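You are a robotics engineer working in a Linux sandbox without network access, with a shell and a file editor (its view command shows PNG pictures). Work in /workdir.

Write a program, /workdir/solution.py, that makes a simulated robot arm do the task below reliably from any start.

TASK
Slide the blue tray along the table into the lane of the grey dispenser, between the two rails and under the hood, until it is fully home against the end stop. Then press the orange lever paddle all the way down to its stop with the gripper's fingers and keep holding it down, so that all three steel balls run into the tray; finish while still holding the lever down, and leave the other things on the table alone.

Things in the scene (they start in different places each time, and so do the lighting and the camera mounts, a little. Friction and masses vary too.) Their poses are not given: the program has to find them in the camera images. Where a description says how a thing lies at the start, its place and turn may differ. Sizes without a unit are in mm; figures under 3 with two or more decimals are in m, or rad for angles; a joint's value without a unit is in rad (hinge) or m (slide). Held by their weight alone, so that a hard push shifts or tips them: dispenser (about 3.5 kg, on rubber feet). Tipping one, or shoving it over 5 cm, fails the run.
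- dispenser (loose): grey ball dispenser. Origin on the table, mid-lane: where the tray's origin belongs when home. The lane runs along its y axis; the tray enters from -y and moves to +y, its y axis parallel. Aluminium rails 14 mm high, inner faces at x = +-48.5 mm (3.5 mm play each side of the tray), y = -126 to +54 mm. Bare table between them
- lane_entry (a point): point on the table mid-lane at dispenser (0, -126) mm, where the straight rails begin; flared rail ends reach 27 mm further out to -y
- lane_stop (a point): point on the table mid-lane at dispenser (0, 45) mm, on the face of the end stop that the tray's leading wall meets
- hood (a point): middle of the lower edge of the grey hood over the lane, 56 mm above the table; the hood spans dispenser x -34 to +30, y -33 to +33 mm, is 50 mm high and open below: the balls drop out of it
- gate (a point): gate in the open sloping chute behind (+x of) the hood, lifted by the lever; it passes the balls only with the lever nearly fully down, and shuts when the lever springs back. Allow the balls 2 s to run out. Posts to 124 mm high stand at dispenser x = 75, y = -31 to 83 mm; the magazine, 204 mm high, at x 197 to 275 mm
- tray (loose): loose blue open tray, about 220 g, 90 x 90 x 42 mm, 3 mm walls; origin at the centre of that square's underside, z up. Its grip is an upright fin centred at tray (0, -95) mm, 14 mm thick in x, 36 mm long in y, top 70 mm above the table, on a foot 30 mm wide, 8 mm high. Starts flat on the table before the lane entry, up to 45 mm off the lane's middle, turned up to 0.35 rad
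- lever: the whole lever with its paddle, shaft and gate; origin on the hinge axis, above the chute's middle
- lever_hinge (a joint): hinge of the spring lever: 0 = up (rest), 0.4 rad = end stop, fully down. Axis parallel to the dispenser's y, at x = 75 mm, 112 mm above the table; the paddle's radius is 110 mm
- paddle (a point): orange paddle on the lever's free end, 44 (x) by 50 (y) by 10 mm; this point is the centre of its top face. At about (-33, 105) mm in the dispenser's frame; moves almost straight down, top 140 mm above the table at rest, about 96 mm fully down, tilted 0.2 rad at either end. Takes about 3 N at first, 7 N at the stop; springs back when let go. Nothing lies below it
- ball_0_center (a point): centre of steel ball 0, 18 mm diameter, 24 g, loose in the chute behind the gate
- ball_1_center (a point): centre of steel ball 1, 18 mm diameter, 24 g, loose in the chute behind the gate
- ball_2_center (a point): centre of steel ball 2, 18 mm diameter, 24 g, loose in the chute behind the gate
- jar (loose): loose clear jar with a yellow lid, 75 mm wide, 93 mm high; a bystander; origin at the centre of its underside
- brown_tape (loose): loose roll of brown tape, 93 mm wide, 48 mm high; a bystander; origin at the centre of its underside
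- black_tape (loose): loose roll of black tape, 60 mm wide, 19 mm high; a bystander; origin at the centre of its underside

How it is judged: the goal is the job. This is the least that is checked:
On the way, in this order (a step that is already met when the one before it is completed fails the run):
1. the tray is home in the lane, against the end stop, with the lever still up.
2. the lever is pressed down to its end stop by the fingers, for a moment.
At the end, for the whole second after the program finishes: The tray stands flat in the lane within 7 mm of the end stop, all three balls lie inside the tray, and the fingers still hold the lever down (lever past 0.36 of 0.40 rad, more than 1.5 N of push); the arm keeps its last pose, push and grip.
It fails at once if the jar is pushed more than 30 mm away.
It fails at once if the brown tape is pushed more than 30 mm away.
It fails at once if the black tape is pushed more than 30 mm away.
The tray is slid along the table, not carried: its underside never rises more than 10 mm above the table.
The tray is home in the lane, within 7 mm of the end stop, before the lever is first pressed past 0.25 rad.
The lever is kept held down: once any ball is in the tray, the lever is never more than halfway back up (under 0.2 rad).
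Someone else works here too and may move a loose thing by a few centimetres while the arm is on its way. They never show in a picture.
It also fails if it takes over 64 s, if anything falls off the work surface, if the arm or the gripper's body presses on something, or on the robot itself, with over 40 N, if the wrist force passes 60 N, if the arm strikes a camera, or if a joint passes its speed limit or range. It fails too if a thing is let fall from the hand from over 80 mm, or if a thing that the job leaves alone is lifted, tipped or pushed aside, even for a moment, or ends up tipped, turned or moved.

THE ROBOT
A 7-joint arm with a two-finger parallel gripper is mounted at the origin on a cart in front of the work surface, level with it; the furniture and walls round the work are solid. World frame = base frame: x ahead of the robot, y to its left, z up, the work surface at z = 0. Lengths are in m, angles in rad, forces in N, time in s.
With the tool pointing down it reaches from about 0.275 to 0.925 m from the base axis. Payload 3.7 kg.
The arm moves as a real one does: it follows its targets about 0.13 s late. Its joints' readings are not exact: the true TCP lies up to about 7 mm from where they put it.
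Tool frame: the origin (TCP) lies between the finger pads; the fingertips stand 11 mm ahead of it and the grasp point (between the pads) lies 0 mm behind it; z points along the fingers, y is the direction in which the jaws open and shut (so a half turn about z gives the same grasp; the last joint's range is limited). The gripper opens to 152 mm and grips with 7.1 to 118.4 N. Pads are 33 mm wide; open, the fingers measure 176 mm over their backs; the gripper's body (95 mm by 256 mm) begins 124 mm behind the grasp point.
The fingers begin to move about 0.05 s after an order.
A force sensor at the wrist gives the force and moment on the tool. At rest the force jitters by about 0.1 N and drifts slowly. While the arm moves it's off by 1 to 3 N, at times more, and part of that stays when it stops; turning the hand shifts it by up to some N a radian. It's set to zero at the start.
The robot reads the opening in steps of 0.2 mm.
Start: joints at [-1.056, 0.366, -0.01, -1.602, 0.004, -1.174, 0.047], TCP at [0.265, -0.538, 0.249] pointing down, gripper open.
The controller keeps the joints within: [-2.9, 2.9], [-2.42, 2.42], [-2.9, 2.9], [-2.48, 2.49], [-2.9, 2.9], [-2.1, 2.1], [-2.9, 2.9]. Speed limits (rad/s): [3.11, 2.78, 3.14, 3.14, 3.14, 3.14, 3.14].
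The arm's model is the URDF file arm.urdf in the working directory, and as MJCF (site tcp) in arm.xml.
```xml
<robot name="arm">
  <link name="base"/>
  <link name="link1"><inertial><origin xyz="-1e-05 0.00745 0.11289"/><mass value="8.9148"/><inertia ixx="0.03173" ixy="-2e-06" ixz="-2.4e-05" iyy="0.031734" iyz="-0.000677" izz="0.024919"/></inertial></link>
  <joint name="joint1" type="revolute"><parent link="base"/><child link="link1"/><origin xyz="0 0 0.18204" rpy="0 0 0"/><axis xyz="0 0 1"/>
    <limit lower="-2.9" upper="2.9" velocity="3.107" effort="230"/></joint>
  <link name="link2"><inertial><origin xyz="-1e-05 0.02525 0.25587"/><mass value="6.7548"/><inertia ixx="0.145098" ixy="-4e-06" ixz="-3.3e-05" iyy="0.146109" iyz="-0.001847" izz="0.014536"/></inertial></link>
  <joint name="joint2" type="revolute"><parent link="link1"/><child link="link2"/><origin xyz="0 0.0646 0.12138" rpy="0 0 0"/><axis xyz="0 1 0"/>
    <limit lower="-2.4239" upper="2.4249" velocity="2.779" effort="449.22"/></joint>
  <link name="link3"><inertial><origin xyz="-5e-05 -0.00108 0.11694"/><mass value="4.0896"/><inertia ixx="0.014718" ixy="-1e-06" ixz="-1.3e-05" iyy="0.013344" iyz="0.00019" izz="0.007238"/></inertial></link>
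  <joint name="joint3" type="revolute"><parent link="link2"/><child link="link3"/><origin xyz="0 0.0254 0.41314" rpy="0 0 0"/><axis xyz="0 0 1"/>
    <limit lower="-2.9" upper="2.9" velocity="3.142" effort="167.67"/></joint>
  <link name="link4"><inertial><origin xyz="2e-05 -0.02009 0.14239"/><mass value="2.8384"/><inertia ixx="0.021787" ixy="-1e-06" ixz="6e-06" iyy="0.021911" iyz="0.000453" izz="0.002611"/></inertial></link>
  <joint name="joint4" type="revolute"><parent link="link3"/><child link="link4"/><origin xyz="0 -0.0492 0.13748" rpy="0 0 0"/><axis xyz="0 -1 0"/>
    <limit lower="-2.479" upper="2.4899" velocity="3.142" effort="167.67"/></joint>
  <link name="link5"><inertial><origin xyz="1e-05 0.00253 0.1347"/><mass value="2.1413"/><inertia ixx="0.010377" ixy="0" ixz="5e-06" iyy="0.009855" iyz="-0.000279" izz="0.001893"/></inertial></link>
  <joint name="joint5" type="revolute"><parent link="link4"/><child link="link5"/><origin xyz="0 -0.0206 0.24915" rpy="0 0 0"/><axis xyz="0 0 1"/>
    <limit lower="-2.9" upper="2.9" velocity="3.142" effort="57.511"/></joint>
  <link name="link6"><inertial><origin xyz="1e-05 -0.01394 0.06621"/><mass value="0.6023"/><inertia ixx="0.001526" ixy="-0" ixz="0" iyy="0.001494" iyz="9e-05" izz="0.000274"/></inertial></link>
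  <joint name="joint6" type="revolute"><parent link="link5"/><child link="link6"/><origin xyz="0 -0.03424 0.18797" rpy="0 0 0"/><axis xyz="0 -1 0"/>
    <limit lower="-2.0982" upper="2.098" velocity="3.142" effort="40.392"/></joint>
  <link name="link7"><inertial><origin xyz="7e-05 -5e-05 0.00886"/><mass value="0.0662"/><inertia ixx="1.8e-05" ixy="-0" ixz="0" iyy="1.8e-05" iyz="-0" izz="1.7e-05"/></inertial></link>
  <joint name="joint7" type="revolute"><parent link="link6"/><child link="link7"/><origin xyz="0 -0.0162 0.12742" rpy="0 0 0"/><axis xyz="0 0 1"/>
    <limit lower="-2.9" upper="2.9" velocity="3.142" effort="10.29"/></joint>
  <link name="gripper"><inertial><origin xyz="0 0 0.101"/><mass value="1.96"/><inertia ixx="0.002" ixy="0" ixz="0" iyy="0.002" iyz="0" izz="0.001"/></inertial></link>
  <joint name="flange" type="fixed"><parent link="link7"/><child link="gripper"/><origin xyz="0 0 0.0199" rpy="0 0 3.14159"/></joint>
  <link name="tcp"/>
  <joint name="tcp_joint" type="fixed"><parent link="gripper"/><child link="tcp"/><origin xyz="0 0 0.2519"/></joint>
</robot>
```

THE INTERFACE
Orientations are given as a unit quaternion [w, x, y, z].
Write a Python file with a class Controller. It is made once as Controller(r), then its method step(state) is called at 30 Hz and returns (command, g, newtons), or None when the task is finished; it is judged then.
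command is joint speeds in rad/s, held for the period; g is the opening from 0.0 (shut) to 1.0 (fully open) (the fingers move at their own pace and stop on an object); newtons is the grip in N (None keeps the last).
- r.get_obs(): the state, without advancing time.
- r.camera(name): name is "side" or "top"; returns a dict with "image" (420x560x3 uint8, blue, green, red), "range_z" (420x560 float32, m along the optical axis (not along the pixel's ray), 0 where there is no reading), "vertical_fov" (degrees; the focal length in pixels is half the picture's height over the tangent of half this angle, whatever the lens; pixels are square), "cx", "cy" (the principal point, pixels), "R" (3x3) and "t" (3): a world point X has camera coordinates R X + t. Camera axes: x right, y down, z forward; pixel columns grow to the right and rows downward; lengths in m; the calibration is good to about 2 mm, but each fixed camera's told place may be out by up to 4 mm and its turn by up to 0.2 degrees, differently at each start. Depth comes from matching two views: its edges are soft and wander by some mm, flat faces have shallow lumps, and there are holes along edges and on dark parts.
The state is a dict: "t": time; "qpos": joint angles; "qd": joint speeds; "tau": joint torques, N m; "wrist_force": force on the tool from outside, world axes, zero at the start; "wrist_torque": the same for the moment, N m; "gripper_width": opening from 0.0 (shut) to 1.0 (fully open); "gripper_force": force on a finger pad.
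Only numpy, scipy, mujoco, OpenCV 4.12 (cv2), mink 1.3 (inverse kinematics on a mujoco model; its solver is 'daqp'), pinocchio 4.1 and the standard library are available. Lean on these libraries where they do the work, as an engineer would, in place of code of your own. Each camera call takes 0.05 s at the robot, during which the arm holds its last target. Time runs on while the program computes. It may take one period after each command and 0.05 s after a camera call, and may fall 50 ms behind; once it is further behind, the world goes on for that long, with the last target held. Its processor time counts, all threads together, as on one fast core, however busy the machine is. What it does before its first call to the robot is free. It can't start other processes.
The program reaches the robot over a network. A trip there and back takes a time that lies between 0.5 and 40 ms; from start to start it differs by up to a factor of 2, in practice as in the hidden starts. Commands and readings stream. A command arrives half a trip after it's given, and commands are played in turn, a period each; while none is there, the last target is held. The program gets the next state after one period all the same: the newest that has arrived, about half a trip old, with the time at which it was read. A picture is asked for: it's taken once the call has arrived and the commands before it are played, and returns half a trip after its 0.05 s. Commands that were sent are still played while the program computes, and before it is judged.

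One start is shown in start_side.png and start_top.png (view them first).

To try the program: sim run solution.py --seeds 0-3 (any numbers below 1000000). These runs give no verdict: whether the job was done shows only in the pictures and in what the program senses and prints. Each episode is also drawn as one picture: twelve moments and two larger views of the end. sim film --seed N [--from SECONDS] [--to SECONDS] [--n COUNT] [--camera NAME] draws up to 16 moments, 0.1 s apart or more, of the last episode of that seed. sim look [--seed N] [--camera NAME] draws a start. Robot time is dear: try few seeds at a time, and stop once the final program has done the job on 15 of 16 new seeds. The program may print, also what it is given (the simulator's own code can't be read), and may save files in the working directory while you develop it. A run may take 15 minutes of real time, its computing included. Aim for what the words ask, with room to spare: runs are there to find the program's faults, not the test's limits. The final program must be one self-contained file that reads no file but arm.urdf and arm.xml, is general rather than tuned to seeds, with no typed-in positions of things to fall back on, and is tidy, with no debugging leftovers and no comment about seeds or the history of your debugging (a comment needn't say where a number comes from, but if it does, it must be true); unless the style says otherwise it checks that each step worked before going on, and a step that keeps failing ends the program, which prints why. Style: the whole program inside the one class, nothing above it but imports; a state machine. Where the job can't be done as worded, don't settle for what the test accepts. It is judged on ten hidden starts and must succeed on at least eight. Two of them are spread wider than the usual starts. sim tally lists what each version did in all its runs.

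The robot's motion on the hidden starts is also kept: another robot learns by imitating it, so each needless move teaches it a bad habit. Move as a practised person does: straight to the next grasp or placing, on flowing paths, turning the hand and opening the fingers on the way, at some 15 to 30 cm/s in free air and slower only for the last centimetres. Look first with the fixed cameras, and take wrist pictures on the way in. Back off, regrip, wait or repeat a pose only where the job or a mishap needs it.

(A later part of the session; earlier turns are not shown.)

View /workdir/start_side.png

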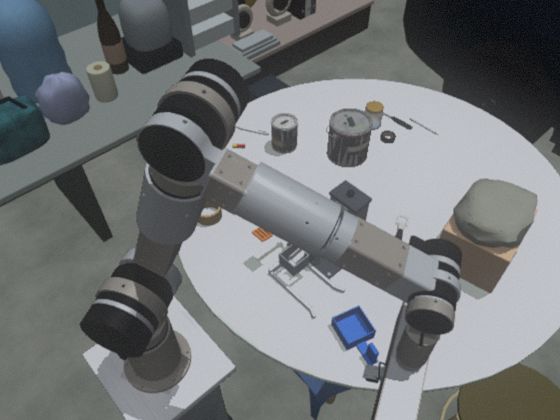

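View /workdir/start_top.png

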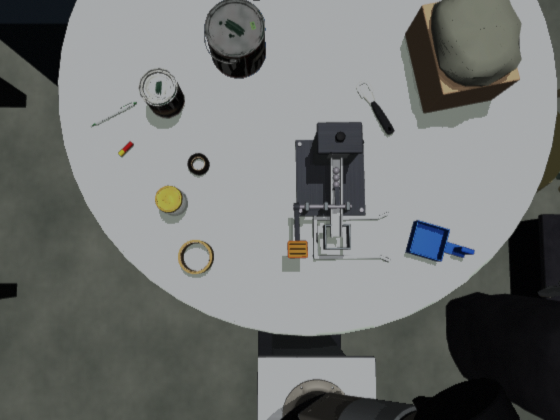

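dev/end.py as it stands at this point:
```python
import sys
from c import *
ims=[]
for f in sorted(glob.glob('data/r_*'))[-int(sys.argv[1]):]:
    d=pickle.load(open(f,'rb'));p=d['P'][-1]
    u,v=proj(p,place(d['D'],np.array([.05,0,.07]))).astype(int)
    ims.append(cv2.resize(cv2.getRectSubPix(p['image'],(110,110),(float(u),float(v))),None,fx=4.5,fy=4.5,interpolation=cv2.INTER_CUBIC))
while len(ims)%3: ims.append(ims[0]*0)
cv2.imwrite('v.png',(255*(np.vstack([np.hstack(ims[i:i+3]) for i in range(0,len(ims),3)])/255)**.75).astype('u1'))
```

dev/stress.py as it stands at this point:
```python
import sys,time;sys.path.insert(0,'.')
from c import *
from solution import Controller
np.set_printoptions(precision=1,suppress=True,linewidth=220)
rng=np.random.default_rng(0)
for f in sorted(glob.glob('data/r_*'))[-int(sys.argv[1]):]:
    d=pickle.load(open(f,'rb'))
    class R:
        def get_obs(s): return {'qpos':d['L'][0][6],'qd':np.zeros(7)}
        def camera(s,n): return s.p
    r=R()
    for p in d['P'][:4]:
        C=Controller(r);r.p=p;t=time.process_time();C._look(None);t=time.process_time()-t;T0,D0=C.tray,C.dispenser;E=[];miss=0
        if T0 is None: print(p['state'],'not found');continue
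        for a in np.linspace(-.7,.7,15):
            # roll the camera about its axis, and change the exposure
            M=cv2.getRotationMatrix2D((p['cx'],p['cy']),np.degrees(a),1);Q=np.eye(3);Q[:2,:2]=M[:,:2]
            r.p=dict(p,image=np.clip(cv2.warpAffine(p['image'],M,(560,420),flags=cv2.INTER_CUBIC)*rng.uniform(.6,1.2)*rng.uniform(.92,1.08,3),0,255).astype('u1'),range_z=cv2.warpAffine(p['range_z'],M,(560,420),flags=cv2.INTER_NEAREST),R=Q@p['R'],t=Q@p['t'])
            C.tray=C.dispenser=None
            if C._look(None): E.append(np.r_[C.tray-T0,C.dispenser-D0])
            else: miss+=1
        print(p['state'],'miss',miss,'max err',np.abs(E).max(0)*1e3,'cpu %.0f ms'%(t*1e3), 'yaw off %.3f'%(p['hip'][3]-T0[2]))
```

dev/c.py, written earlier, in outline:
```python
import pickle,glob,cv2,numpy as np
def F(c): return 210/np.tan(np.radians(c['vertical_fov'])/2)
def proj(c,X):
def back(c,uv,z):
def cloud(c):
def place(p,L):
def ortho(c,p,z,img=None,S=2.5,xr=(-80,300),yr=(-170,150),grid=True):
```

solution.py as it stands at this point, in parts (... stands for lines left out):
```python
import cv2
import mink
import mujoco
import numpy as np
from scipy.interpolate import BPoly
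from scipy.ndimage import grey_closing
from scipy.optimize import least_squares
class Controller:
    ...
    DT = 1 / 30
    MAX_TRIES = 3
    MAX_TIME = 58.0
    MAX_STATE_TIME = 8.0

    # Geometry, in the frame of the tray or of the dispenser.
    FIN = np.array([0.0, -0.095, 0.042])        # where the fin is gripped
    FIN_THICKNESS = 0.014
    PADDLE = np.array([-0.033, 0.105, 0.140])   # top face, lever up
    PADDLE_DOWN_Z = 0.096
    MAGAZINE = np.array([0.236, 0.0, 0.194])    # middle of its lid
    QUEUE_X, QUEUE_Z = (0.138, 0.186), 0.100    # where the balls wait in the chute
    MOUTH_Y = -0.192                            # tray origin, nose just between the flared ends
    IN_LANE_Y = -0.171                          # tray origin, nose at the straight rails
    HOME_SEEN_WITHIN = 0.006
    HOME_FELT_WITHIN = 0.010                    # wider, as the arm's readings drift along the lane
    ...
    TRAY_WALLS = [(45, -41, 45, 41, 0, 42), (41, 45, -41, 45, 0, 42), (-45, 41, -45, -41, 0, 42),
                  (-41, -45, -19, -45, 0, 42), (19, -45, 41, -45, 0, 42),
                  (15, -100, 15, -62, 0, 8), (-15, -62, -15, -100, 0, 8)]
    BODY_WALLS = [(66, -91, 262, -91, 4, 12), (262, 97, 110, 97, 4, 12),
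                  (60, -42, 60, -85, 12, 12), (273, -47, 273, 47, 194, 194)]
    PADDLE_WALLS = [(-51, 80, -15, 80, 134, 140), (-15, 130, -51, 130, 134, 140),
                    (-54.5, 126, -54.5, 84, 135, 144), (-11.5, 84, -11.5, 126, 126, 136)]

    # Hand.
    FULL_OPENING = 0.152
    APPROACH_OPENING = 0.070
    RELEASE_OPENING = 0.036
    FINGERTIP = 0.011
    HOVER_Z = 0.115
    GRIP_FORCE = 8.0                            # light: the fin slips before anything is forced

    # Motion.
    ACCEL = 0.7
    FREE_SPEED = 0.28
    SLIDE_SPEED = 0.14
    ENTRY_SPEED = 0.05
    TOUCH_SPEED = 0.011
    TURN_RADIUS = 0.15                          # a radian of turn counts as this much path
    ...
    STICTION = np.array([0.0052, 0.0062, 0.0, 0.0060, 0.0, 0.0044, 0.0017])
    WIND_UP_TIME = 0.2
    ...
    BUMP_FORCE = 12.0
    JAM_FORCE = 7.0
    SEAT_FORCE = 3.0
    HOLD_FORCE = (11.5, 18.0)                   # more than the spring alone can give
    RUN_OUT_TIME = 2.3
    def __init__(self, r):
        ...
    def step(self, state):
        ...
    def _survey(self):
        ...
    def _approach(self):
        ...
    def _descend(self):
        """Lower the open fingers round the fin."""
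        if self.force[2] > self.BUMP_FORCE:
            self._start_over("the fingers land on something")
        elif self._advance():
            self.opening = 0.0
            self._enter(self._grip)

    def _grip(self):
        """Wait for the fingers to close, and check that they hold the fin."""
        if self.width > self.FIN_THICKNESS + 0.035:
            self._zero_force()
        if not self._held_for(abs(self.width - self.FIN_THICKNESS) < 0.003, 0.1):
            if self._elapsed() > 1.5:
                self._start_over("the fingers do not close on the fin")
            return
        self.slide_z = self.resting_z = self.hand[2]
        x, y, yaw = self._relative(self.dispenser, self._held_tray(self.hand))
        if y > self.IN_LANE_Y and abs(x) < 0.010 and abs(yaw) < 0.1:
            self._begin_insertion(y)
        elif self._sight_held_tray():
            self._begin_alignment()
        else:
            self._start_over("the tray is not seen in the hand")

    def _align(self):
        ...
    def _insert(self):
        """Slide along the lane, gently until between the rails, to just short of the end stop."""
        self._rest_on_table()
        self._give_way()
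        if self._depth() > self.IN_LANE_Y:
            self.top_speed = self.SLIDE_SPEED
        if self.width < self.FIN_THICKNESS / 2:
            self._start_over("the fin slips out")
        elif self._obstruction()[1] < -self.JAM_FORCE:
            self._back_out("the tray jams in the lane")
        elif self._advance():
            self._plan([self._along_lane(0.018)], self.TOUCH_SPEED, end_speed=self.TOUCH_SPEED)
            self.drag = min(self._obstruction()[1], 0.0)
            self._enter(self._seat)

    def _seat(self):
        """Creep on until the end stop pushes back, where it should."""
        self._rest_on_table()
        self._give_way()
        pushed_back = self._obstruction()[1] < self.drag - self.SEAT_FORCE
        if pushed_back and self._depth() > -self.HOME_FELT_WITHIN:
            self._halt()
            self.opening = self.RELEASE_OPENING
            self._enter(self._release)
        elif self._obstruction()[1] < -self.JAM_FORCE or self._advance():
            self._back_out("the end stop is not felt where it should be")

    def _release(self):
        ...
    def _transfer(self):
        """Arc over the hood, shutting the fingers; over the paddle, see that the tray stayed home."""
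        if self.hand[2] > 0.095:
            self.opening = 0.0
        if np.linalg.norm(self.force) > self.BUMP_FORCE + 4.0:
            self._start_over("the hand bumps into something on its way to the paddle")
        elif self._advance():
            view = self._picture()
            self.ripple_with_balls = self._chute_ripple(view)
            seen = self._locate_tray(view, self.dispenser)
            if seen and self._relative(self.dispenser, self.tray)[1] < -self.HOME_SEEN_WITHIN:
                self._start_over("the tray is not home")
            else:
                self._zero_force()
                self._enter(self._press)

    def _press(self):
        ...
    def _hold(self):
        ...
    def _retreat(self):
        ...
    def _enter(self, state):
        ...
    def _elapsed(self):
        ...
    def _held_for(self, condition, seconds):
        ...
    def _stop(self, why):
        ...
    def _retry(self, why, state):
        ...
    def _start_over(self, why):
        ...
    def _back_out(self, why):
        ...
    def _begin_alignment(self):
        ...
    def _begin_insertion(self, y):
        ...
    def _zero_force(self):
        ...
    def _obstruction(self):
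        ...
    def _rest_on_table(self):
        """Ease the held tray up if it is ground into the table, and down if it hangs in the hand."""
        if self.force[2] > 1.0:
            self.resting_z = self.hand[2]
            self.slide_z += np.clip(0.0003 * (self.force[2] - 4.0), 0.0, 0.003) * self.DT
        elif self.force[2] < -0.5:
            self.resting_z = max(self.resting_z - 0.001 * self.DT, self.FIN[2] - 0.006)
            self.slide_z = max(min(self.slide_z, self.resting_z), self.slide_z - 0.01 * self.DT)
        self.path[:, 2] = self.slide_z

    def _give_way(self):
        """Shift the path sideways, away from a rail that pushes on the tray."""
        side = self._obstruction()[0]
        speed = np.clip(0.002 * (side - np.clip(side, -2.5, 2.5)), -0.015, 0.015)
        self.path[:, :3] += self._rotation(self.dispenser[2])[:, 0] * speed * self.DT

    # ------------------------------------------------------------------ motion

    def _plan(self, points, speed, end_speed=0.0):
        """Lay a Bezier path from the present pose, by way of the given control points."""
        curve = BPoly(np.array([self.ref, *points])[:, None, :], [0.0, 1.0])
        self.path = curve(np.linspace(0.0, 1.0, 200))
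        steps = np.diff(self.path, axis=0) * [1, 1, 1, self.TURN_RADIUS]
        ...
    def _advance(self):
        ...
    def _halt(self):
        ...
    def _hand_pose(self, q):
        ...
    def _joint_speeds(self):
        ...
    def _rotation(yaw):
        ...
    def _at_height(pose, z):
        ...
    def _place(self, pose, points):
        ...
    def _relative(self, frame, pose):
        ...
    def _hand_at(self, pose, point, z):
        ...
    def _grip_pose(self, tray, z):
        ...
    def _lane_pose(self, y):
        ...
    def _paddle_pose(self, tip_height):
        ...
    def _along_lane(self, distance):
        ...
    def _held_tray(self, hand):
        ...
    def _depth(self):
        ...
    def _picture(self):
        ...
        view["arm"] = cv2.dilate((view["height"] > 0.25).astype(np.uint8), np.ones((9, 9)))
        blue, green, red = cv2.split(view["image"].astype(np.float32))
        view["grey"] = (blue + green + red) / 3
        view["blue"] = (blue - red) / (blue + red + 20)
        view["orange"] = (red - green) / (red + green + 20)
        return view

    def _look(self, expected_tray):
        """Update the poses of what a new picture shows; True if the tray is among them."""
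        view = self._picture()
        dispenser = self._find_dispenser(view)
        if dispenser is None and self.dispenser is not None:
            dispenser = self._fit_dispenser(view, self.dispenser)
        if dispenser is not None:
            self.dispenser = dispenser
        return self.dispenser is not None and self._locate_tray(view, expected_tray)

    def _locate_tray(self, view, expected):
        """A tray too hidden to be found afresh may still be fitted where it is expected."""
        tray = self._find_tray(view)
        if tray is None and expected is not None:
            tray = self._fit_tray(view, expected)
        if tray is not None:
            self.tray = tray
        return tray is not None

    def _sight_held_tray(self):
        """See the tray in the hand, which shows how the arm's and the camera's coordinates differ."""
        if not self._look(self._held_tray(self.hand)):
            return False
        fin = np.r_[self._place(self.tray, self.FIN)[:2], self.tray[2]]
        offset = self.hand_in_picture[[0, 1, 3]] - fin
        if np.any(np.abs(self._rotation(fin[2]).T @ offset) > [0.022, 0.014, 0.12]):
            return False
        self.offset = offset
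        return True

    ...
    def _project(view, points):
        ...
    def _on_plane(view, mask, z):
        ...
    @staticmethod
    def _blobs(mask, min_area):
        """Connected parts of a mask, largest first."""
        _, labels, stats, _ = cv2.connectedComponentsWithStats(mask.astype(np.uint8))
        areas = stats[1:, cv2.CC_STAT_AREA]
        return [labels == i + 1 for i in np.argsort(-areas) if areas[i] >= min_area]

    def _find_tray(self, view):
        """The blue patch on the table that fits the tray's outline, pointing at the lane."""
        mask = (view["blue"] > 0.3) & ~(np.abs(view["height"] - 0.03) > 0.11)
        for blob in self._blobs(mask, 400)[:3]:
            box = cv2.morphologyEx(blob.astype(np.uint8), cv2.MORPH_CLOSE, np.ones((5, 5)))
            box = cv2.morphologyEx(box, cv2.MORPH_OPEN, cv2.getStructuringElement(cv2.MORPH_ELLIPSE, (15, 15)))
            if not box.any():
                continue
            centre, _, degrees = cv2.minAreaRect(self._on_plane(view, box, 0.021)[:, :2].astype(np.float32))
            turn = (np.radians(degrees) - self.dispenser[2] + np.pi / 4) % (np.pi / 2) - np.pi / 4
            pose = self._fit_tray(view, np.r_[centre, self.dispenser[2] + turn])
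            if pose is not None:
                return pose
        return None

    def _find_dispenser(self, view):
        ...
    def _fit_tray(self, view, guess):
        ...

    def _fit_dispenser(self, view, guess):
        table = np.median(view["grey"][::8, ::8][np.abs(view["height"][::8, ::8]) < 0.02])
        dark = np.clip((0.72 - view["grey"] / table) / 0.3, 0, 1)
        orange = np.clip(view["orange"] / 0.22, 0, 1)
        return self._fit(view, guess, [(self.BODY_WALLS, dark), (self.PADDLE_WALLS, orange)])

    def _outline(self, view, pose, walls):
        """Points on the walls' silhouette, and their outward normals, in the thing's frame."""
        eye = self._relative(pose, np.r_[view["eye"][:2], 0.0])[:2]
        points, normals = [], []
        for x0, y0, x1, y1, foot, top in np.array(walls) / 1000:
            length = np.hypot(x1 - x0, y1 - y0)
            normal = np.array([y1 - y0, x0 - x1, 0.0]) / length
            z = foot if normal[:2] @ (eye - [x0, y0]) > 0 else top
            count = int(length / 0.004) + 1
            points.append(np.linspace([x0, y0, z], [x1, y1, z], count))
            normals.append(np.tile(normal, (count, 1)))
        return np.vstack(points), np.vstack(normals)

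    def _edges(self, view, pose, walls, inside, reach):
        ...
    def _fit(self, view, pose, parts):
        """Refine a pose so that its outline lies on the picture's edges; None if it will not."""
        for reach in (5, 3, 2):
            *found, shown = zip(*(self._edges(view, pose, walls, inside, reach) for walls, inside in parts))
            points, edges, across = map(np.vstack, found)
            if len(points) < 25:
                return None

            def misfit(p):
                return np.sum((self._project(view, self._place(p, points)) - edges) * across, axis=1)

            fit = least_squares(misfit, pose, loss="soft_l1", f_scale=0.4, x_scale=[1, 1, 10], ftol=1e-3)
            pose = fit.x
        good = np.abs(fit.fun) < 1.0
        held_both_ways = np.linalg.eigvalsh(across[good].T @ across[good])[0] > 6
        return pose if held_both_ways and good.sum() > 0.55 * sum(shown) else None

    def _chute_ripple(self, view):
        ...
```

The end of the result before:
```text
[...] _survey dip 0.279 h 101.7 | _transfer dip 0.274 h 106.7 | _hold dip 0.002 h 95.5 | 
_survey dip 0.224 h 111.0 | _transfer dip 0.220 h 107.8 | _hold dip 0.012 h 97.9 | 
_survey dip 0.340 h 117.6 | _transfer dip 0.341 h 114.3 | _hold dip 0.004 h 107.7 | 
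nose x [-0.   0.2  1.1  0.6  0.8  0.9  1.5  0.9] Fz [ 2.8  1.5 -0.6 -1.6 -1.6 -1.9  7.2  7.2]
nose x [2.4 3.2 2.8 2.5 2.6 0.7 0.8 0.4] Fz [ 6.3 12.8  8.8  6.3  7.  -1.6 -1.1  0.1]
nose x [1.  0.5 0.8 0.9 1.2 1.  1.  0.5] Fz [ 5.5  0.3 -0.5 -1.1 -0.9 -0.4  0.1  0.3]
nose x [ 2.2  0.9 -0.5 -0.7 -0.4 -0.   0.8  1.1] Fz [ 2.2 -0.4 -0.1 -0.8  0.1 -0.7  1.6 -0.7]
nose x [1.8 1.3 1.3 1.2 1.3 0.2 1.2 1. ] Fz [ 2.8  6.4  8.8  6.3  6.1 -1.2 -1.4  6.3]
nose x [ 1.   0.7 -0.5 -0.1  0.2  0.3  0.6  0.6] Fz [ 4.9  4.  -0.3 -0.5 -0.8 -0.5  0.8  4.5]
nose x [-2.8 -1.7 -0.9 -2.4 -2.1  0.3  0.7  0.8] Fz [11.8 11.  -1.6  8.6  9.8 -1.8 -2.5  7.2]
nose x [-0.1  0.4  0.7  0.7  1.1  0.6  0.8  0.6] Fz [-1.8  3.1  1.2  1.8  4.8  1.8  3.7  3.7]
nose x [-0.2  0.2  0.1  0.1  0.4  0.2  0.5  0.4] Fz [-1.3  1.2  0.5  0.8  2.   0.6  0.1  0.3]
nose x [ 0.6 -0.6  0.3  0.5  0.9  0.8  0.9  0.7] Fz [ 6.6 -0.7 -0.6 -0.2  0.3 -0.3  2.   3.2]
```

```bash
cd /workdir; python3 - <<'E'
s=open('solution.py').read()
def R(a,b,n=1):
    global s
    assert s.count(a)==n,(a,s.count(a)); s=s.replace(a,b)
R("np.clip(0.0003 * (self.force[2] - 4.0), 0.0, 0.003)","np.clip(0.0006 * (self.force[2] - 3.5), 0.0, 0.005)")
R("        self._give_way()\n","        self._steer()\n",2)
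a=s.index("    def _give_way");b=s.index("    # ------------------------------------------------------------------ motion")
s=s[:a]+'''    def _steer(self):
        """Keep the tray's nose mid-lane; a rail that pushes on it corrects where the middle is."""
        across = self._rotation(self.dispenser[2])[:, 0]
        side = self._obstruction()[0]
        give = np.clip(0.002 * (side - np.clip(side, -2.5, 2.5)), -0.015, 0.015)
        self.offset[:2] += across[:2] * give * self.DT
        x, y, yaw = self._relative(self.dispenser, self._held_tray(self.hand))
        error = x - self.NOSE_Y * yaw if y > self.MOUTH_Y else 0.0
        correction = np.clip(-3.0 * (error - np.clip(error, -0.0008, 0.0008)), -0.008, 0.008)
        self.path[:, :3] += across * (give + correction) * self.DT

'''+s[b:]
R("    FIN_THICKNESS = 0.014\n","    FIN_THICKNESS = 0.014\n    NOSE_Y = 0.045                              # the tray's leading wall\n")
open('solution.py','w').write(s)
E
cat > dev/fault.py <<'E'

_B2 = Controller
class Controller(_B2):
    """Injects one fault, chosen by the start."""
    mode=None;done=False
    def _look(s,e):
        ok=super()._look(e);n=s.state.__name__
        if s.mode is None:
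            s.mode=min([(.5435,'moved'),(.4225,'jam'),(.5251,'late'),(.4574,'nothome')],key=lambda m:abs(m[0]-s.dispenser[0]))[1];print('FAULT',s.mode)
        if s.done: return ok
        if s.mode=='moved' and n=='_survey': s.tray=s.tray+[.035,-.02,.15];s.done=True
        if s.mode=='late' and n=='_approach': s.tray=s.tray+[.038,0,0];s.done=True
        if s.mode=='jam' and n=='_align': s.dispenser=s.dispenser+[-.007,0,0];s.done=True
        return ok
    def _locate_tray(s,v,e):
        ok=super()._locate_tray(v,e)
        if s.mode=='nothome' and s.state.__name__=='_transfer' and not s.done: s.tray=s.tray+[0,-.02,0];s.done=True
        return ok
E
cat solution.py dev/tail.py dev/fault.py > dev/faulty.py; sim run dev/faulty.py --seeds 0-3 | cut -c1-170; python3 dev/end.py 4
```

View /workdir/v.png

```text
seed 0: ran (14.33 s)
  peaks (forces smoothed over 0.04 s; joint_speed as a share of its limit): {'wrist_N': 15.47, 'joint_speed': 0.22}
  printed:
    FAULT moved
    0.00 _approach F [0. 0. 0.] True rel [ 0.0669 -0.2361  0.309 ] D [ 0.5435  0.1436 -0.1942] off [0. 0. 0.] depth -0.6471 z 0.2488
    2.15 _descend  F [ 2.1  1.2 -0.9] True rel [ 0.0287 -0.2232  0.1591] D [ 0.5435  0.1436 -0.1942] off [0. 0. 0.] depth -0.2427 z 0.1369
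    3.17 _grip     F [ 0.2 -1.9 -1.4]  rel [ 0.0287 -0.2232  0.1591] D [ 0.5435  0.1436 -0.1942] off [0. 0. 0.] depth -0.2234 z 0.0489
    3.58 _align    F [ 1.3 -0.7  0.4] True rel [ 0.0339 -0.2223  0.1749] D [ 0.5435  0.1436 -0.1942] off [-0.0054  0.0004 -0.0142] depth -0.2223 z 0.0427
    4.42 _insert   F [-0.3 -1.7  1.8] True rel [ 0.0001 -0.203   0.001 ] D [ 0.5435  0.1436 -0.1943] off [-0.0044  0.001  -0.01  ] depth -0.2033 z 0.0427
    6.38 _seat     F [ 1.3  0.1 -0.5]  rel [ 0.0001 -0.203   0.001 ] D [ 0.5435  0.1436 -0.1943] off [-0.0042  0.001  -0.01  ] depth -0.0119 z 0.0427
    7.04 _release  F [  1.2 -10.    1.1]  rel [ 0.0001 -0.203   0.001 ] D [ 0.5435  0.1436 -0.1943] off [-0.0042  0.001  -0.01  ] depth -0.0012 z 0.0428
    7.21 _transfer F [ 0.9 -1.9  1.1] False rel [ 0.0001 -0.2031  0.0011] D [ 0.5435  0.1437 -0.1944] off [-0.0042  0.001  -0.01  ] depth -0.0007 z 0.0432
    8.82 _press    F [ 0.8  3.5 -0.6] True rel [-0.0017 -0.0001 -0.0046] D [ 0.5435  0.1437 -0.1944] off [-0.0042  0.001  -0.01  ] depth 0.1927 z 0.1886
    10.68 _hold     F [-3.7 -3.1 13. ]  rel [-0.0017 -0.0001 -0.0046] D [ 0.5435  0.1437 -0.1944] off [-0.0042  0.001  -0.01  ] depth 0.2004 z 0.1078
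    Done: the tray is home, the lever is held on its stop, the balls have left the chute.
    12.98 end       F [-3.1 -0.9 15.2]  rel [-0.0017 -0.0001 -0.0046] D [ 0.5435  0.1437 -0.1944] off [-0.0042  0.001  -0.01  ] depth 0.2006 z 0.1076
seed 1: ran (15.57 s)
  peaks (forces smoothed over 0.04 s; joint_speed as a share of its limit): {'wrist_N': 15.65, 'joint_speed': 0.24}
  printed:
    FAULT jam
    0.00 _approach F [0. 0. 0.] True rel [-0.018  -0.248  -0.0647] D [0.4225 0.1365 0.1837] off [0. 0. 0.] depth -0.5428 z 0.2488
    1.92 _descend  F [-0.5  0.8 -0.2] True rel [-0.0176 -0.248  -0.0688] D [0.4225 0.1365 0.1837] off [0. 0. 0.] depth -0.2537 z 0.1367
    2.64 _grip     F [-0.3 -2.  -0.9]  rel [-0.0176 -0.248  -0.0688] D [0.4225 0.1365 0.1837] off [0. 0. 0.] depth -0.2494 z 0.0500
    3.04 _align    F [ 0.2 -0.4 -0.3] True rel [-0.016  -0.2481 -0.0584] D [0.4225 0.1365 0.1837] off [-0.0013 -0.0003 -0.009 ] depth -0.2480 z 0.0427
    3.83 _insert   F [ 0.9 -2.6  7.1] True rel [ 0.0087 -0.2047 -0.0015] D [0.4155 0.1365 0.1837] off [-0.0017 -0.     -0.0092] depth -0.2052 z 0.0427
    Trying again: the tray jams in the lane.
    4.54 _retreat  F [ 6.2 -8.5  1.6]  rel [ 0.0087 -0.2047 -0.0015] D [0.4155 0.1365 0.1837] off [-0.0015  0.     -0.0092] depth -0.1725 z 0.0437
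    5.28 _grip     F [ 0.5  0.8 -0.3]  rel [ 0.0087 -0.2047 -0.0015] D [0.4155 0.1365 0.1837] off [-0.0015  0.     -0.0092] depth -0.2109 z 0.0440
    5.41 _align    F [ 0.2  0.6 -0.7] True rel [-0.0044 -0.2112 -0.0005] D [0.422  0.1379 0.1784] off [-0.0017  0.     -0.008 ] depth -0.2112 z 0.0440
    5.76 _insert   F [ 0.4 -0.1 -1.8] True rel [-0.     -0.2039 -0.0046] D [0.422  0.1379 0.1784] off [-0.0012  0.001  -0.0072] depth -0.2048 z 0.0443
    7.72 _seat     F [0.3 0.7 0.4]  rel [-0.     -0.2039 -0.0046] D [0.422  0.1379 0.1784] off [-0.0012  0.001  -0.0072] depth -0.0116 z 0.0435
    8.28 _release  F [-0.  -8.3  1.5]  rel [-0.     -0.2039 -0.0046] D [0.422  0.1379 0.1784] off [-0.0012  0.001  -0.0072] depth -0.0021 z 0.0432
    8.45 _transfer F [ 0.1 -0.9  0.3] False rel [-0.0001 -0.2037 -0.0051] D [0.422  0.1377 0.1789] off [-0.0012  0.001  -0.0072] depth -0.0017 z 0.0432
    10.07 _press    F [ 0.1  3.  -0.5] True rel [-0.0012 -0.0001  0.0013] D [0.422  0.1377 0.1789] off [-0.0012  0.001  -0.0072] depth 0.1929 z 0.1906
    11.88 _hold     F [-2.6 -5.2 11.6]  rel [-0.0012 -0.0001  0.0013] D [0.422  0.1377 0.1789] off [-0.0012  0.001  -0.0072] depth 0.2005 z 0.1078
    Done: the tray is home, the lever is held on its stop, the balls have left the chute.
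    14.22 end       F [-2.2 -2.  14.7]  rel [-0.0012 -0.0001  0.0013] D [0.422  0.1377 0.1789] off [-0.0012  0.001  -0.0072] depth 0.2006 z 0.1076
seed 2: stopped at 2.53 s: the force at the wrist passed 60 N (2.53 s)
  peaks (forces smoothed over 0.04 s; joint_speed as a share of its limit): {'wrist_N': 85.02, 'joint_speed': 0.37}
  printed:
    FAULT late
    0.00 _approach F [0. 0. 0.] True rel [ 0.0096 -0.2332 -0.3168] D [ 0.5251  0.0765 -0.162 ] off [0. 0. 0.] depth -0.5711 z 0.2488
    1.88 _descend  F [-0.2  0.1 -0.2] True rel [ 0.047  -0.227  -0.3168] D [ 0.5251  0.0765 -0.162 ] off [0. 0. 0.] depth -0.2388 z 0.1365
seed 3: ran (28.2 s)
  peaks (forces smoothed over 0.04 s; joint_speed as a share of its limit): {'wrist_N': 16.39, 'joint_speed': 0.32}
  printed:
    FAULT nothome
    0.00 _approach F [0. 0. 0.] True rel [-0.0372 -0.2491 -0.2397] D [0.4574 0.1009 0.0359] off [0. 0. 0.] depth -0.5448 z 0.2488
    1.75 _descend  F [ 1.4 -0.1 -0.1] True rel [-0.0371 -0.2491 -0.2394] D [0.4574 0.1009 0.0359] off [0. 0. 0.] depth -0.2559 z 0.1380
    2.48 _grip     F [-0.8 -1.2 -1.4]  rel [-0.0371 -0.2491 -0.2394] D [0.4574 0.1009 0.0359] off [0. 0. 0.] depth -0.2506 z 0.0506
    2.88 _align    F [0.  0.6 4.6] True rel [-0.0335 -0.2499 -0.2246] D [0.4574 0.1009 0.0359] off [-0.0036  0.0008 -0.0133] depth -0.2498 z 0.0428
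    3.96 _insert   F [-0.1 -2.7  9.2] True rel [ 0.0004 -0.2033 -0.0105] D [0.4574 0.1009 0.0358] off [-0.0024  0.0004 -0.0066] depth -0.2036 z 0.0428
    5.88 _seat     F [-0.3  1.7  0.1]  rel [ 0.0004 -0.2033 -0.0105] D [0.4574 0.1009 0.0358] off [-0.0024  0.0004 -0.0066] depth -0.0122 z 0.0429
    6.41 _release  F [-0.8 -7.   2.1]  rel [ 0.0004 -0.2033 -0.0105] D [0.4574 0.1009 0.0358] off [-0.0024  0.0004 -0.0066] depth -0.0026 z 0.0428
    6.58 _transfer F [-0.2 -0.5  0.7] False rel [ 0.0001 -0.2032 -0.0112] D [0.4576 0.1008 0.0366] off [-0.0024  0.0004 -0.0066] depth -0.0022 z 0.0428
    Trying again: the tray is not home.
    8.22 _retreat  F [-0.2  2.9 -0.6] True rel [-0.0021 -0.0203  0.0012] D [0.4576 0.1008 0.0366] off [-0.0024  0.0004 -0.0066] depth 0.1951 z 0.1856
    11.05 _survey   F [ 0.3  1.4 -0.4]  rel [-0.0021 -0.0203  0.0012] D [0.4576 0.1008 0.0366] off [-0.0024  0.0004 -0.0066] depth -0.1908 z 0.1813
    11.08 _approach F [ 0.5  1.7 -0.9] True rel [-0.0013 -0.0168  0.0044] D [0.4574 0.1009 0.0359] off [-0.0024  0.0004 -0.0066] depth -0.1909 z 0.1812
    12.17 _descend  F [ 0.2  2.8 -0.5] False rel [-0.0015 -0.0167  0.0037] D [0.4576 0.1008 0.0366] off [-0.0024  0.0004 -0.0066] depth -0.0231 z 0.1363
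    12.88 _grip     F [ 0.3 -1.1 -1.8]  rel [-0.0015 -0.0167  0.0037] D [0.4576 0.1008 0.0366] off [-0.0024  0.0004 -0.0066] depth -0.0180 z 0.0506
    13.28 _insert   F [ 0.1 -2.1  1.9]  rel [-0.0015 -0.0167  0.0037] D [0.4576 0.1008 0.0366] off [-0.0024  0.0004 -0.0066] depth -0.0170 z 0.0429
    Trying again: the tray jams in the lane.
    13.42 _retreat  F [-1.2 -8.5  2.2]  rel [-0.0015 -0.0167  0.0037] D [0.4576 0.1008 0.0366] off [-0.0024  0.0004 -0.0066] depth -0.0169 z 0.0429
    15.25 _grip     F [-0.1  0.5 -0.8]  rel [-0.0015 -0.0167  0.0037] D [0.4576 0.1008 0.0366] off [-0.0024  0.0004 -0.0066] depth -0.2103 z 0.0433
    Trying again: the tray is not seen in the hand.
    15.38 _retreat  F [ 0.   0.2 -0.7] True rel [ 0.0013 -0.1956  0.0075] D [0.4574 0.1011 0.0353] off [-0.0024  0.0004 -0.0066] depth -0.2107 z 0.0434
    16.47 _survey   F [-0.4 -0.   1. ]  rel [ 0.0013 -0.1956  0.0075] D [0.4574 0.1011 0.0353] off [-0.0024  0.0004 -0.0066] depth -0.2099 z 0.1347
    16.50 _approach F [-0.3 -0.1  0.8] True rel [ 0.0013 -0.1955  0.005 ] D [0.4574 0.1011 0.0353] off [-0.0024  0.0004 -0.0066] depth -0.2099 z 0.1347
    16.89 _descend  F [-0.6  1.1  1.3] True rel [ 0.0013 -0.1955  0.0068] D [0.4574 0.1011 0.0353] off [-0.0024  0.0004 -0.0066] depth -0.2007 z 0.1286
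    17.61 _grip     F [-0.3  0.1 -1.3]  rel [ 0.0013 -0.1955  0.0068] D [0.4574 0.1011 0.0353] off [-0.0024  0.0004 -0.0066] depth -0.1958 z 0.0493
    18.04 _align    F [-0.5 -1.9  5.1] True rel [ 0.0022 -0.1955  0.0094] D [0.4574 0.1012 0.0353] off [-0.0025  0.0002 -0.0063] depth -0.1955 z 0.0425
    18.43 _insert   F [ 0.5 -3.  -0.6] True rel [ 0.0014 -0.1979  0.005 ] D [0.4575 0.1011 0.0353] off [-0.0023 -0.0002 -0.0049] depth -0.1976 z 0.0426
    20.34 _seat     F [-0.2  0.7  0.2]  rel [ 0.0014 -0.1979  0.005 ] D [0.4575 0.1011 0.0353] off [-0.0023 -0.0002 -0.0049] depth -0.0119 z 0.0427
    20.91 _release  F [-0.3 -5.9  1.5]  rel [ 0.0014 -0.1979  0.005 ] D [0.4575 0.1011 0.0353] off [-0.0023 -0.0002 -0.0049] depth -0.0020 z 0.0426
    21.07 _transfer F [-0.5 -1.1  0.8] False rel [ 0.001  -0.1978  0.0043] D [0.4576 0.1011 0.036 ] off [-0.0023 -0.0002 -0.0049] depth -0.0018 z 0.0425
    22.73 _press    F [0.5 3.1 0.3] True rel [-0.0016 -0.0004  0.0032] D [0.4576 0.1011 0.036 ] off [-0.0023 -0.0002 -0.0049] depth 0.1944 z 0.1857
    24.55 _hold     F [-3.5 -4.4 11.6]  rel [-0.0016 -0.0004  0.0032] D [0.4576 0.1011 0.036 ] off [-0.0023 -0.0002 -0.0049] depth 0.2002 z 0.1079
    Done: the tray is home, the lever is held on its stop, the balls have left the chute.
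    26.85 end       F [-2.7 -1.5 14.7]  rel [-0.0016 -0.0004  0.0032] D [0.4576 0.1011 0.036 ] off [-0.0023 -0.0002 -0.0049] depth 0.2003 z 0.1077
seed 0 drawn, picture: /workdir/pics/film_20_0.png
seed 1 drawn, picture: /workdir/pics/film_20_1.png
seed 2 drawn, picture: /workdir/pics/film_20_2.png
seed 3 drawn, picture: /workdir/pics/film_20_3.png
4 run
```

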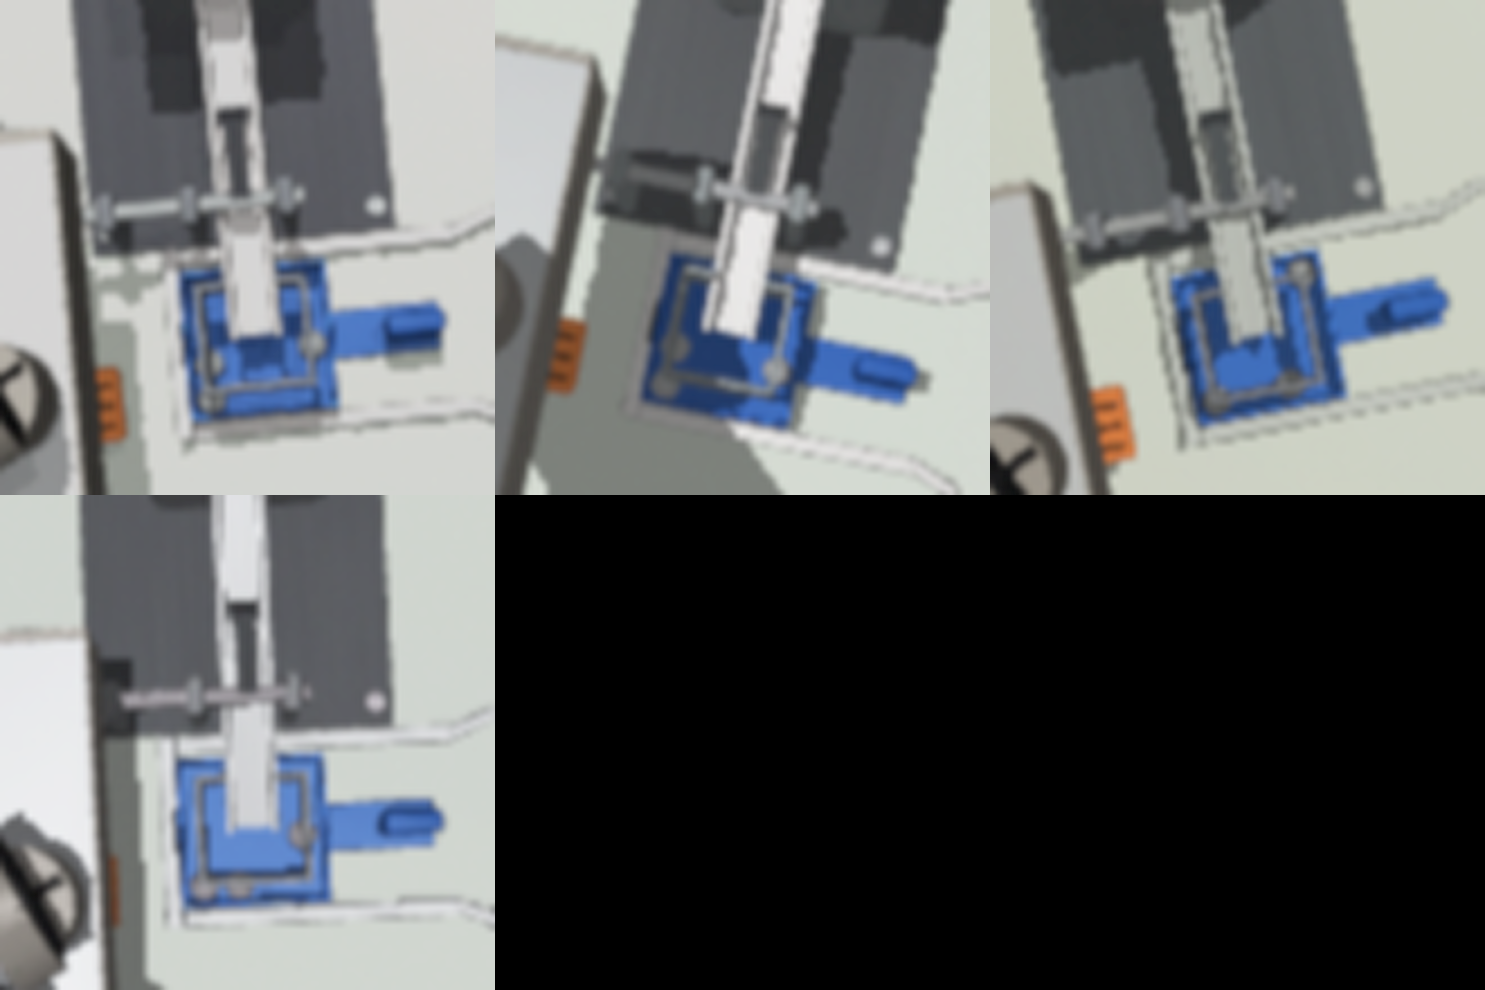

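```bash
cd /workdir; python3 - <<'E'
s=open('solution.py').read()
def R(a,b,n=1):
    global s
    assert s.count(a)==n,(a,s.count(a)); s=s.replace(a,b)
R("APPROACH_OPENING = 0.070","APPROACH_OPENING = 0.110                    # clears the fin even if the tray is moved late")
R("    FIN_THICKNESS = 0.014\n","    FIN_THICKNESS = 0.014\n    FIN_TOP_Z = 0.070\n")
R('''        """Lower the open fingers round the fin."""
''','''        """Lower the open fingers round the fin; they start to close once past its top."""
        if self.hand[2] - self.FINGERTIP < self.FIN_TOP_Z - 0.003:
            self.opening = self.APPROACH_OPENING / 2
''')
R("self.FIN_THICKNESS + 0.035","self.FIN_THICKNESS + 0.025")
R("if self.hand[2] > 0.095:","if self.hand[2] - self.FINGERTIP > self.FIN_TOP_Z + 0.014:")
a=s.index("    def _look(");b=s.index("    def _sight_held_tray")
s=s[:a]+'''    def _look(self, expected_tray):
        """Update the poses of what a new picture shows; True if the tray is among them."""
        view = self._picture()
        self._locate_dispenser(view)
        return self.dispenser is not None and self._locate_tray(view, expected_tray)

    def _locate_dispenser(self, view):
        table = np.median(view["grey"][::8, ::8][np.abs(view["height"][::8, ::8]) < 0.02])
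        dark = np.clip((0.72 - view["grey"] / table) / 0.3, 0, 1)
        orange = np.clip(view["orange"] / 0.22, 0, 1)
        pose = self._best_fit(view, [self.dispenser, *self._dispenser_guesses(view)],
                              [(self.BODY_WALLS, dark), (self.PADDLE_WALLS, orange)])
        if pose is not None:
            self.dispenser = pose

    def _locate_tray(self, view, expected):
        pose = self._best_fit(view, [expected, *self._tray_guesses(view)],
                              [(self.TRAY_WALLS, np.clip(view["blue"] / 0.35, 0, 1))])
        if pose is not None:
            self.tray = pose
        return pose is not None

'''+s[b:]
a=s.index("    def _find_tray(");b=s.index("    def _outline")
s=s[:a]+'''    def _tray_guesses(self, view):
        """Squares in the blue on the table, once the chute's gap is bridged and the foot cut off."""
        mask = ((view["blue"] > 0.3) & ~(np.abs(view["height"] - 0.03) > 0.11)).astype(np.uint8)
        for operation, size in ((cv2.MORPH_CLOSE, 13), (cv2.MORPH_OPEN, 19)):
            mask = cv2.morphologyEx(mask, operation, cv2.getStructuringElement(cv2.MORPH_ELLIPSE, (size, size)))
        for blob in self._blobs(mask, 400)[:3]:
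            centre, _, degrees = cv2.minAreaRect(self._on_plane(view, blob, 0.021)[:, :2].astype(np.float32))
            turn = (np.radians(degrees) - self.dispenser[2] + np.pi / 4) % (np.pi / 2) - np.pi / 4
            yield np.r_[centre, self.dispenser[2] + turn]

    def _dispenser_guesses(self, view):
        """Orange patches at the paddle's height, with the magazine's lid at the right distance."""
        orange = (view["orange"] > 0.18) & ~(np.abs(view["height"] - self.PADDLE[2]) > 0.07)
        orange = cv2.morphologyEx(orange.astype(np.uint8), cv2.MORPH_CLOSE, np.ones((3, 3)))
        lid = np.abs(view["height"] - self.MAGAZINE[2]) < 0.025
        lids = [self._on_plane(view, blob, self.MAGAZINE[2]).mean(axis=0) for blob in self._blobs(lid, 500)]
        span = (self.MAGAZINE - self.PADDLE)[:2]
        for blob in self._blobs(orange, 120)[:4]:
            paddle = self._on_plane(view, blob, self.PADDLE[2]).mean(axis=0)
            for magazine in lids:
                seen = (magazine - paddle)[:2]
                if abs(np.linalg.norm(seen) - np.linalg.norm(span)) < 0.025:
                    yaw = np.arctan2(seen[1], seen[0]) - np.arctan2(span[1], span[0])
                    yield np.r_[(paddle - self._rotation(yaw) @ self.PADDLE)[:2], yaw]

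    def _best_fit(self, view, guesses, parts):
        """The best supported of the poses fitted from the guesses, or None."""
        fits = [self._fit(view, guess, parts) for guess in guesses if guess is not None]
        return max(filter(None, fits), key=lambda fit: fit[0], default=(0, None))[1]

'''+s[b:]
R('''"""Refine a pose so that its outline lies on the picture's edges; None if it will not."""''',
  '''"""Move a pose until its outline lies on the picture's edges: (support, pose), or None."""''')
R("        return pose if held_both_ways and good.sum() > 0.55 * sum(shown) else None",
  "        support = np.maximum(1 - np.abs(fit.fun), 0).sum()\n        return (support, pose) if held_both_ways and good.sum() > 0.55 * sum(shown) else None")
open('solution.py','w').write(s)
E
python3 dev/stress.py 14 | awk '{print}' | cut -c1-90
cat > dev/home.py <<'E'
import sys,time;sys.path.insert(0,'.')
from c import *
from solution import Controller
np.set_printoptions(precision=1,suppress=True,linewidth=220)
for f in sorted(glob.glob('data/r_*'))[-13:]:
    d=pickle.load(open(f,'rb'))
    class R:
        def get_obs(s): return {'qpos':d['L'][0][6],'qd':np.zeros(7)}
        def camera(s,n): return s.p
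    r=R();C=Controller(r);C.dispenser=d['D'];r.p=[p for p in d['P'] if p['state']=='_transfer'][-1];v=C._picture()
    print([ (C._relative(C.dispenser,C.tray)*1e3).round(1)[:2].tolist() if C._locate_tray(v,C.dispenser+[0,o,0]) else None for o in (0,-.02,.02,.035)],end=' ')
    # bystander motion
    a,b=d['P'][0]['range_z'],d['P'][3]['range_z'];print((cv2.erode(((abs(a-b)>.015)&(a>0)&(b>0)).astype('u1')[:300,:230],np.ones((3,3)))).sum())
E
python3 dev/home.py
```

```text
_survey miss 0 max err [0.1 0.2 0.9 0.1 0.2 0.5] cpu 36 ms yaw off 0.492
_approach miss 0 max err [0.1 0.2 3.1 0.1 0.2 0.3] cpu 30 ms yaw off 0.007
_grip miss 0 max err [0.2 0.3 3.9 0.1 0.2 0.5] cpu 31 ms yaw off -0.013
_align miss 0 max err [0.1 0.5 1.7 0.1 0.2 0.4] cpu 25 ms yaw off -0.009
_survey miss 0 max err [0.1 0.3 1.  0.1 0.2 0.3] cpu 30 ms yaw off 0.492
_approach miss 0 max err [0.  0.3 3.6 0.1 0.2 0.4] cpu 26 ms yaw off 0.007
_grip miss 0 max err [0.1 0.2 2.3 0.1 0.2 0.4] cpu 31 ms yaw off -0.012
_align miss 0 max err [0.2 0.4 1.5 0.2 0.2 0.3] cpu 27 ms yaw off -0.011
_survey miss 0 max err [0.1 0.3 1.  0.1 0.1 0.6] cpu 29 ms yaw off 0.338
_approach miss 0 max err [0.1 0.2 1.9 0.1 0.1 0.7] cpu 27 ms yaw off 0.011
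_grip miss 0 max err [0.2 0.5 6.5 0.1 0.1 0.8] cpu 27 ms yaw off -0.010
_align miss 0 max err [0.4 0.5 1.7 0.1 0.1 0.9] cpu 26 ms yaw off -0.009
_survey miss 0 max err [0.  0.4 1.8 0.1 0.1 0.6] cpu 27 ms yaw off 0.661
_approach miss 0 max err [0.1 0.4 1.6 0.1 0.1 0.5] cpu 24 ms yaw off 0.011
_grip miss 0 max err [0.  0.4 2.2 0.1 0.1 0.6] cpu 23 ms yaw off -0.013
_align miss 0 max err [0.2 0.5 2.9 0.1 0.1 0.5] cpu 25 ms yaw off -0.007
_survey miss 0 max err [0.1 0.2 0.9 0.1 0.1 0.4] cpu 27 ms yaw off 0.936
_approach miss 0 max err [0.1 0.2 1.  0.1 0.1 0.5] cpu 24 ms yaw off 0.049
_grip miss 0 max err [0.3 0.5 2.6 0.1 0.1 0.6] cpu 26 ms yaw off -0.009
_align miss 0 max err [0.1 0.4 1.9 0.1 0.1 0.5] cpu 25 ms yaw off -0.009
_survey miss 0 max err [0.3 0.3 0.8 0.2 0.2 0.5] cpu 25 ms yaw off 0.859
_approach miss 0 max err [0.1 0.3 4.1 0.1 0.2 0.7] cpu 22 ms yaw off 0.012
_grip miss 0 max err [0.1 0.3 4.  0.1 0.2 0.5] cpu 26 ms yaw off -0.003
_align miss 0 max err [0.2 0.4 2.3 0.1 0.1 0.5] cpu 26 ms yaw off -0.002
_survey miss 0 max err [0.3 0.3 3.5 0.2 0.1 0.5] cpu 26 ms yaw off 0.868
_approach miss 0 max err [0.2 0.3 2.5 0.2 0.1 0.7] cpu 27 ms yaw off 0.016
_grip miss 0 max err [0.2 0.2 3.6 0.1 0.1 0.4] cpu 27 ms yaw off 0.004
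_align miss 0 max err [0.2 0.4 5.1 0.1 0.1 0.5] cpu 24 ms yaw off -0.009
_survey miss 0 max err [0.2 0.2 1.9 0.1 0.1 0.6] cpu 26 ms yaw off 0.338
_approach miss 0 max err [0.1 0.3 4.5 0.1 0.1 0.4] cpu 27 ms yaw off 0.006
_grip miss 0 max err [0.2 0.2 3.  0.  0.1 0.3] cpu 28 ms yaw off -0.016
_align not found
_survey miss 4 max err [0.2 0.7 1.9 0.1 0.  0.2] cpu 27 ms yaw off 0.632
_approach miss 6 max err [0.1 0.6 1.9 0.1 0.  0.3] cpu 27 ms yaw off 0.010
_grip miss 7 max err [0.1 0.4 5.8 0.1 0.  0.2] cpu 30 ms yaw off 0.010
_align miss 6 max err [0.2 0.4 4.6 0.1 0.  0.3] cpu 32 ms yaw off -0.010
_survey miss 0 max err [0.1 0.4 1.  0.1 0.1 0.5] cpu 23 ms yaw off 0.434
_approach miss 0 max err [0.1 0.4 1.  0.1 0.1 0.2] cpu 29 ms yaw off 0.010
_grip miss 0 max err [0.1 0.3 3.2 0.2 0.  0.2] cpu 27 ms yaw off -0.007
_align miss 0 max err [0.1 0.3 2.  0.1 0.1 0.3] cpu 25 ms yaw off -0.012
_survey miss 2 max err [0.1 0.2 0.7 0.1 0.1 0.5] cpu 29 ms yaw off 0.051
_approach miss 1 max err [0.1 0.3 2.3 0.1 0.1 0.4] cpu 29 ms yaw off 0.006
_grip miss 5 max err [0.2 0.5 2.1 0.1 0.1 0.6] cpu 30 ms yaw off -0.013
_align miss 2 max err [0.2 0.3 3.7 0.1 0.1 0.5] cpu 27 ms yaw off -0.010
_survey miss 0 max err [0.1 0.2 0.5 0.1 0.2 0.3] cpu 31 ms yaw off 0.492
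_approach miss 0 max err [0.1 0.1 1.1 0.1 0.2 0.3] cpu 28 ms yaw off 0.158
_grip miss 0 max err [0.1 0.3 2.8 0.1 0.2 0.3] cpu 30 ms yaw off -0.014
_align miss 0 max err [0.2 0.6 2.3 0.1 0.2 0.3] cpu 28 ms yaw off -0.010
_survey miss 0 max err [0.1 0.3 1.1 0.1 0.1 0.8] cpu 23 ms yaw off 0.338
_approach miss 0 max err [0.2 0.3 1.8 0.1 0.1 0.9] cpu 28 ms yaw off 0.011
_grip miss 0 max err [0.3 0.6 2.5 0.1 0.2 1.1] cpu 30 ms yaw off -0.009
_align miss 0 max err [0.3 0.3 0.9 0.1 0.2 1. ] cpu 29 ms yaw off -0.009
_survey miss 0 max err [0.  0.4 1.7 0.1 0.1 0.7] cpu 26 ms yaw off 0.661
_approach miss 0 max err [0.1 0.4 2.2 0.1 0.1 0.4] cpu 25 ms yaw off 0.011
_grip miss 0 max err [0.1 0.4 2.1 0.1 0.1 0.6] cpu 27 ms yaw off -0.013
_align miss 0 max err [0.2 0.5 5.3 0.1 0.1 0.6] cpu 27 ms yaw off -0.006
[[-1.6, -0.5], [-1.6, -0.5], [-1.6, -0.5], [-1.6, -0.5]] 31
[[-1.2, -0.6], [-1.2, -0.6], [-1.2, -0.6], [-1.2, -0.6]] 11
[[-1.2, -0.9], [-1.2, -0.9], [-1.2, -0.9], [-1.1, -0.9]] 80
[[-0.8, 2.8], [-0.8, 2.8], [-0.8, 2.8], [-0.8, 2.8]] 35
[[-1.0, -0.1], [-1.0, -0.1], [-1.0, -0.1], [-1.0, -0.1]] 18
[[-0.3, -0.3], [-0.3, -0.3], [-0.3, -0.3], [-0.3, -0.3]] 54
[[-2.0, 0.4], [-2.0, 0.5], [-2.0, 0.5], [-2.0, 0.5]] 13
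[[-1.7, -0.4], [-1.7, -0.4], [-1.7, -0.4], [-1.7, -0.4]] 36
[[-1.3, -0.4], [-1.3, -0.4], [-1.3, -0.4], [-1.3, -0.4]] 47
[[-1.0, -0.2], [-1.0, -0.2], [-1.0, -0.2], [-1.0, -0.2]] 14
[[-1.7, -0.1], [-1.7, -0.1], [-1.7, -0.1], [-1.7, -0.1]] 98
[[-1.2, -0.1], [-1.4, 0.1], [-1.4, 0.1], [-1.4, 0.1]] 11
[[-1.6, -0.4], [-1.6, -0.4], [-1.6, -0.4], [-1.6, -0.4]] 80
```

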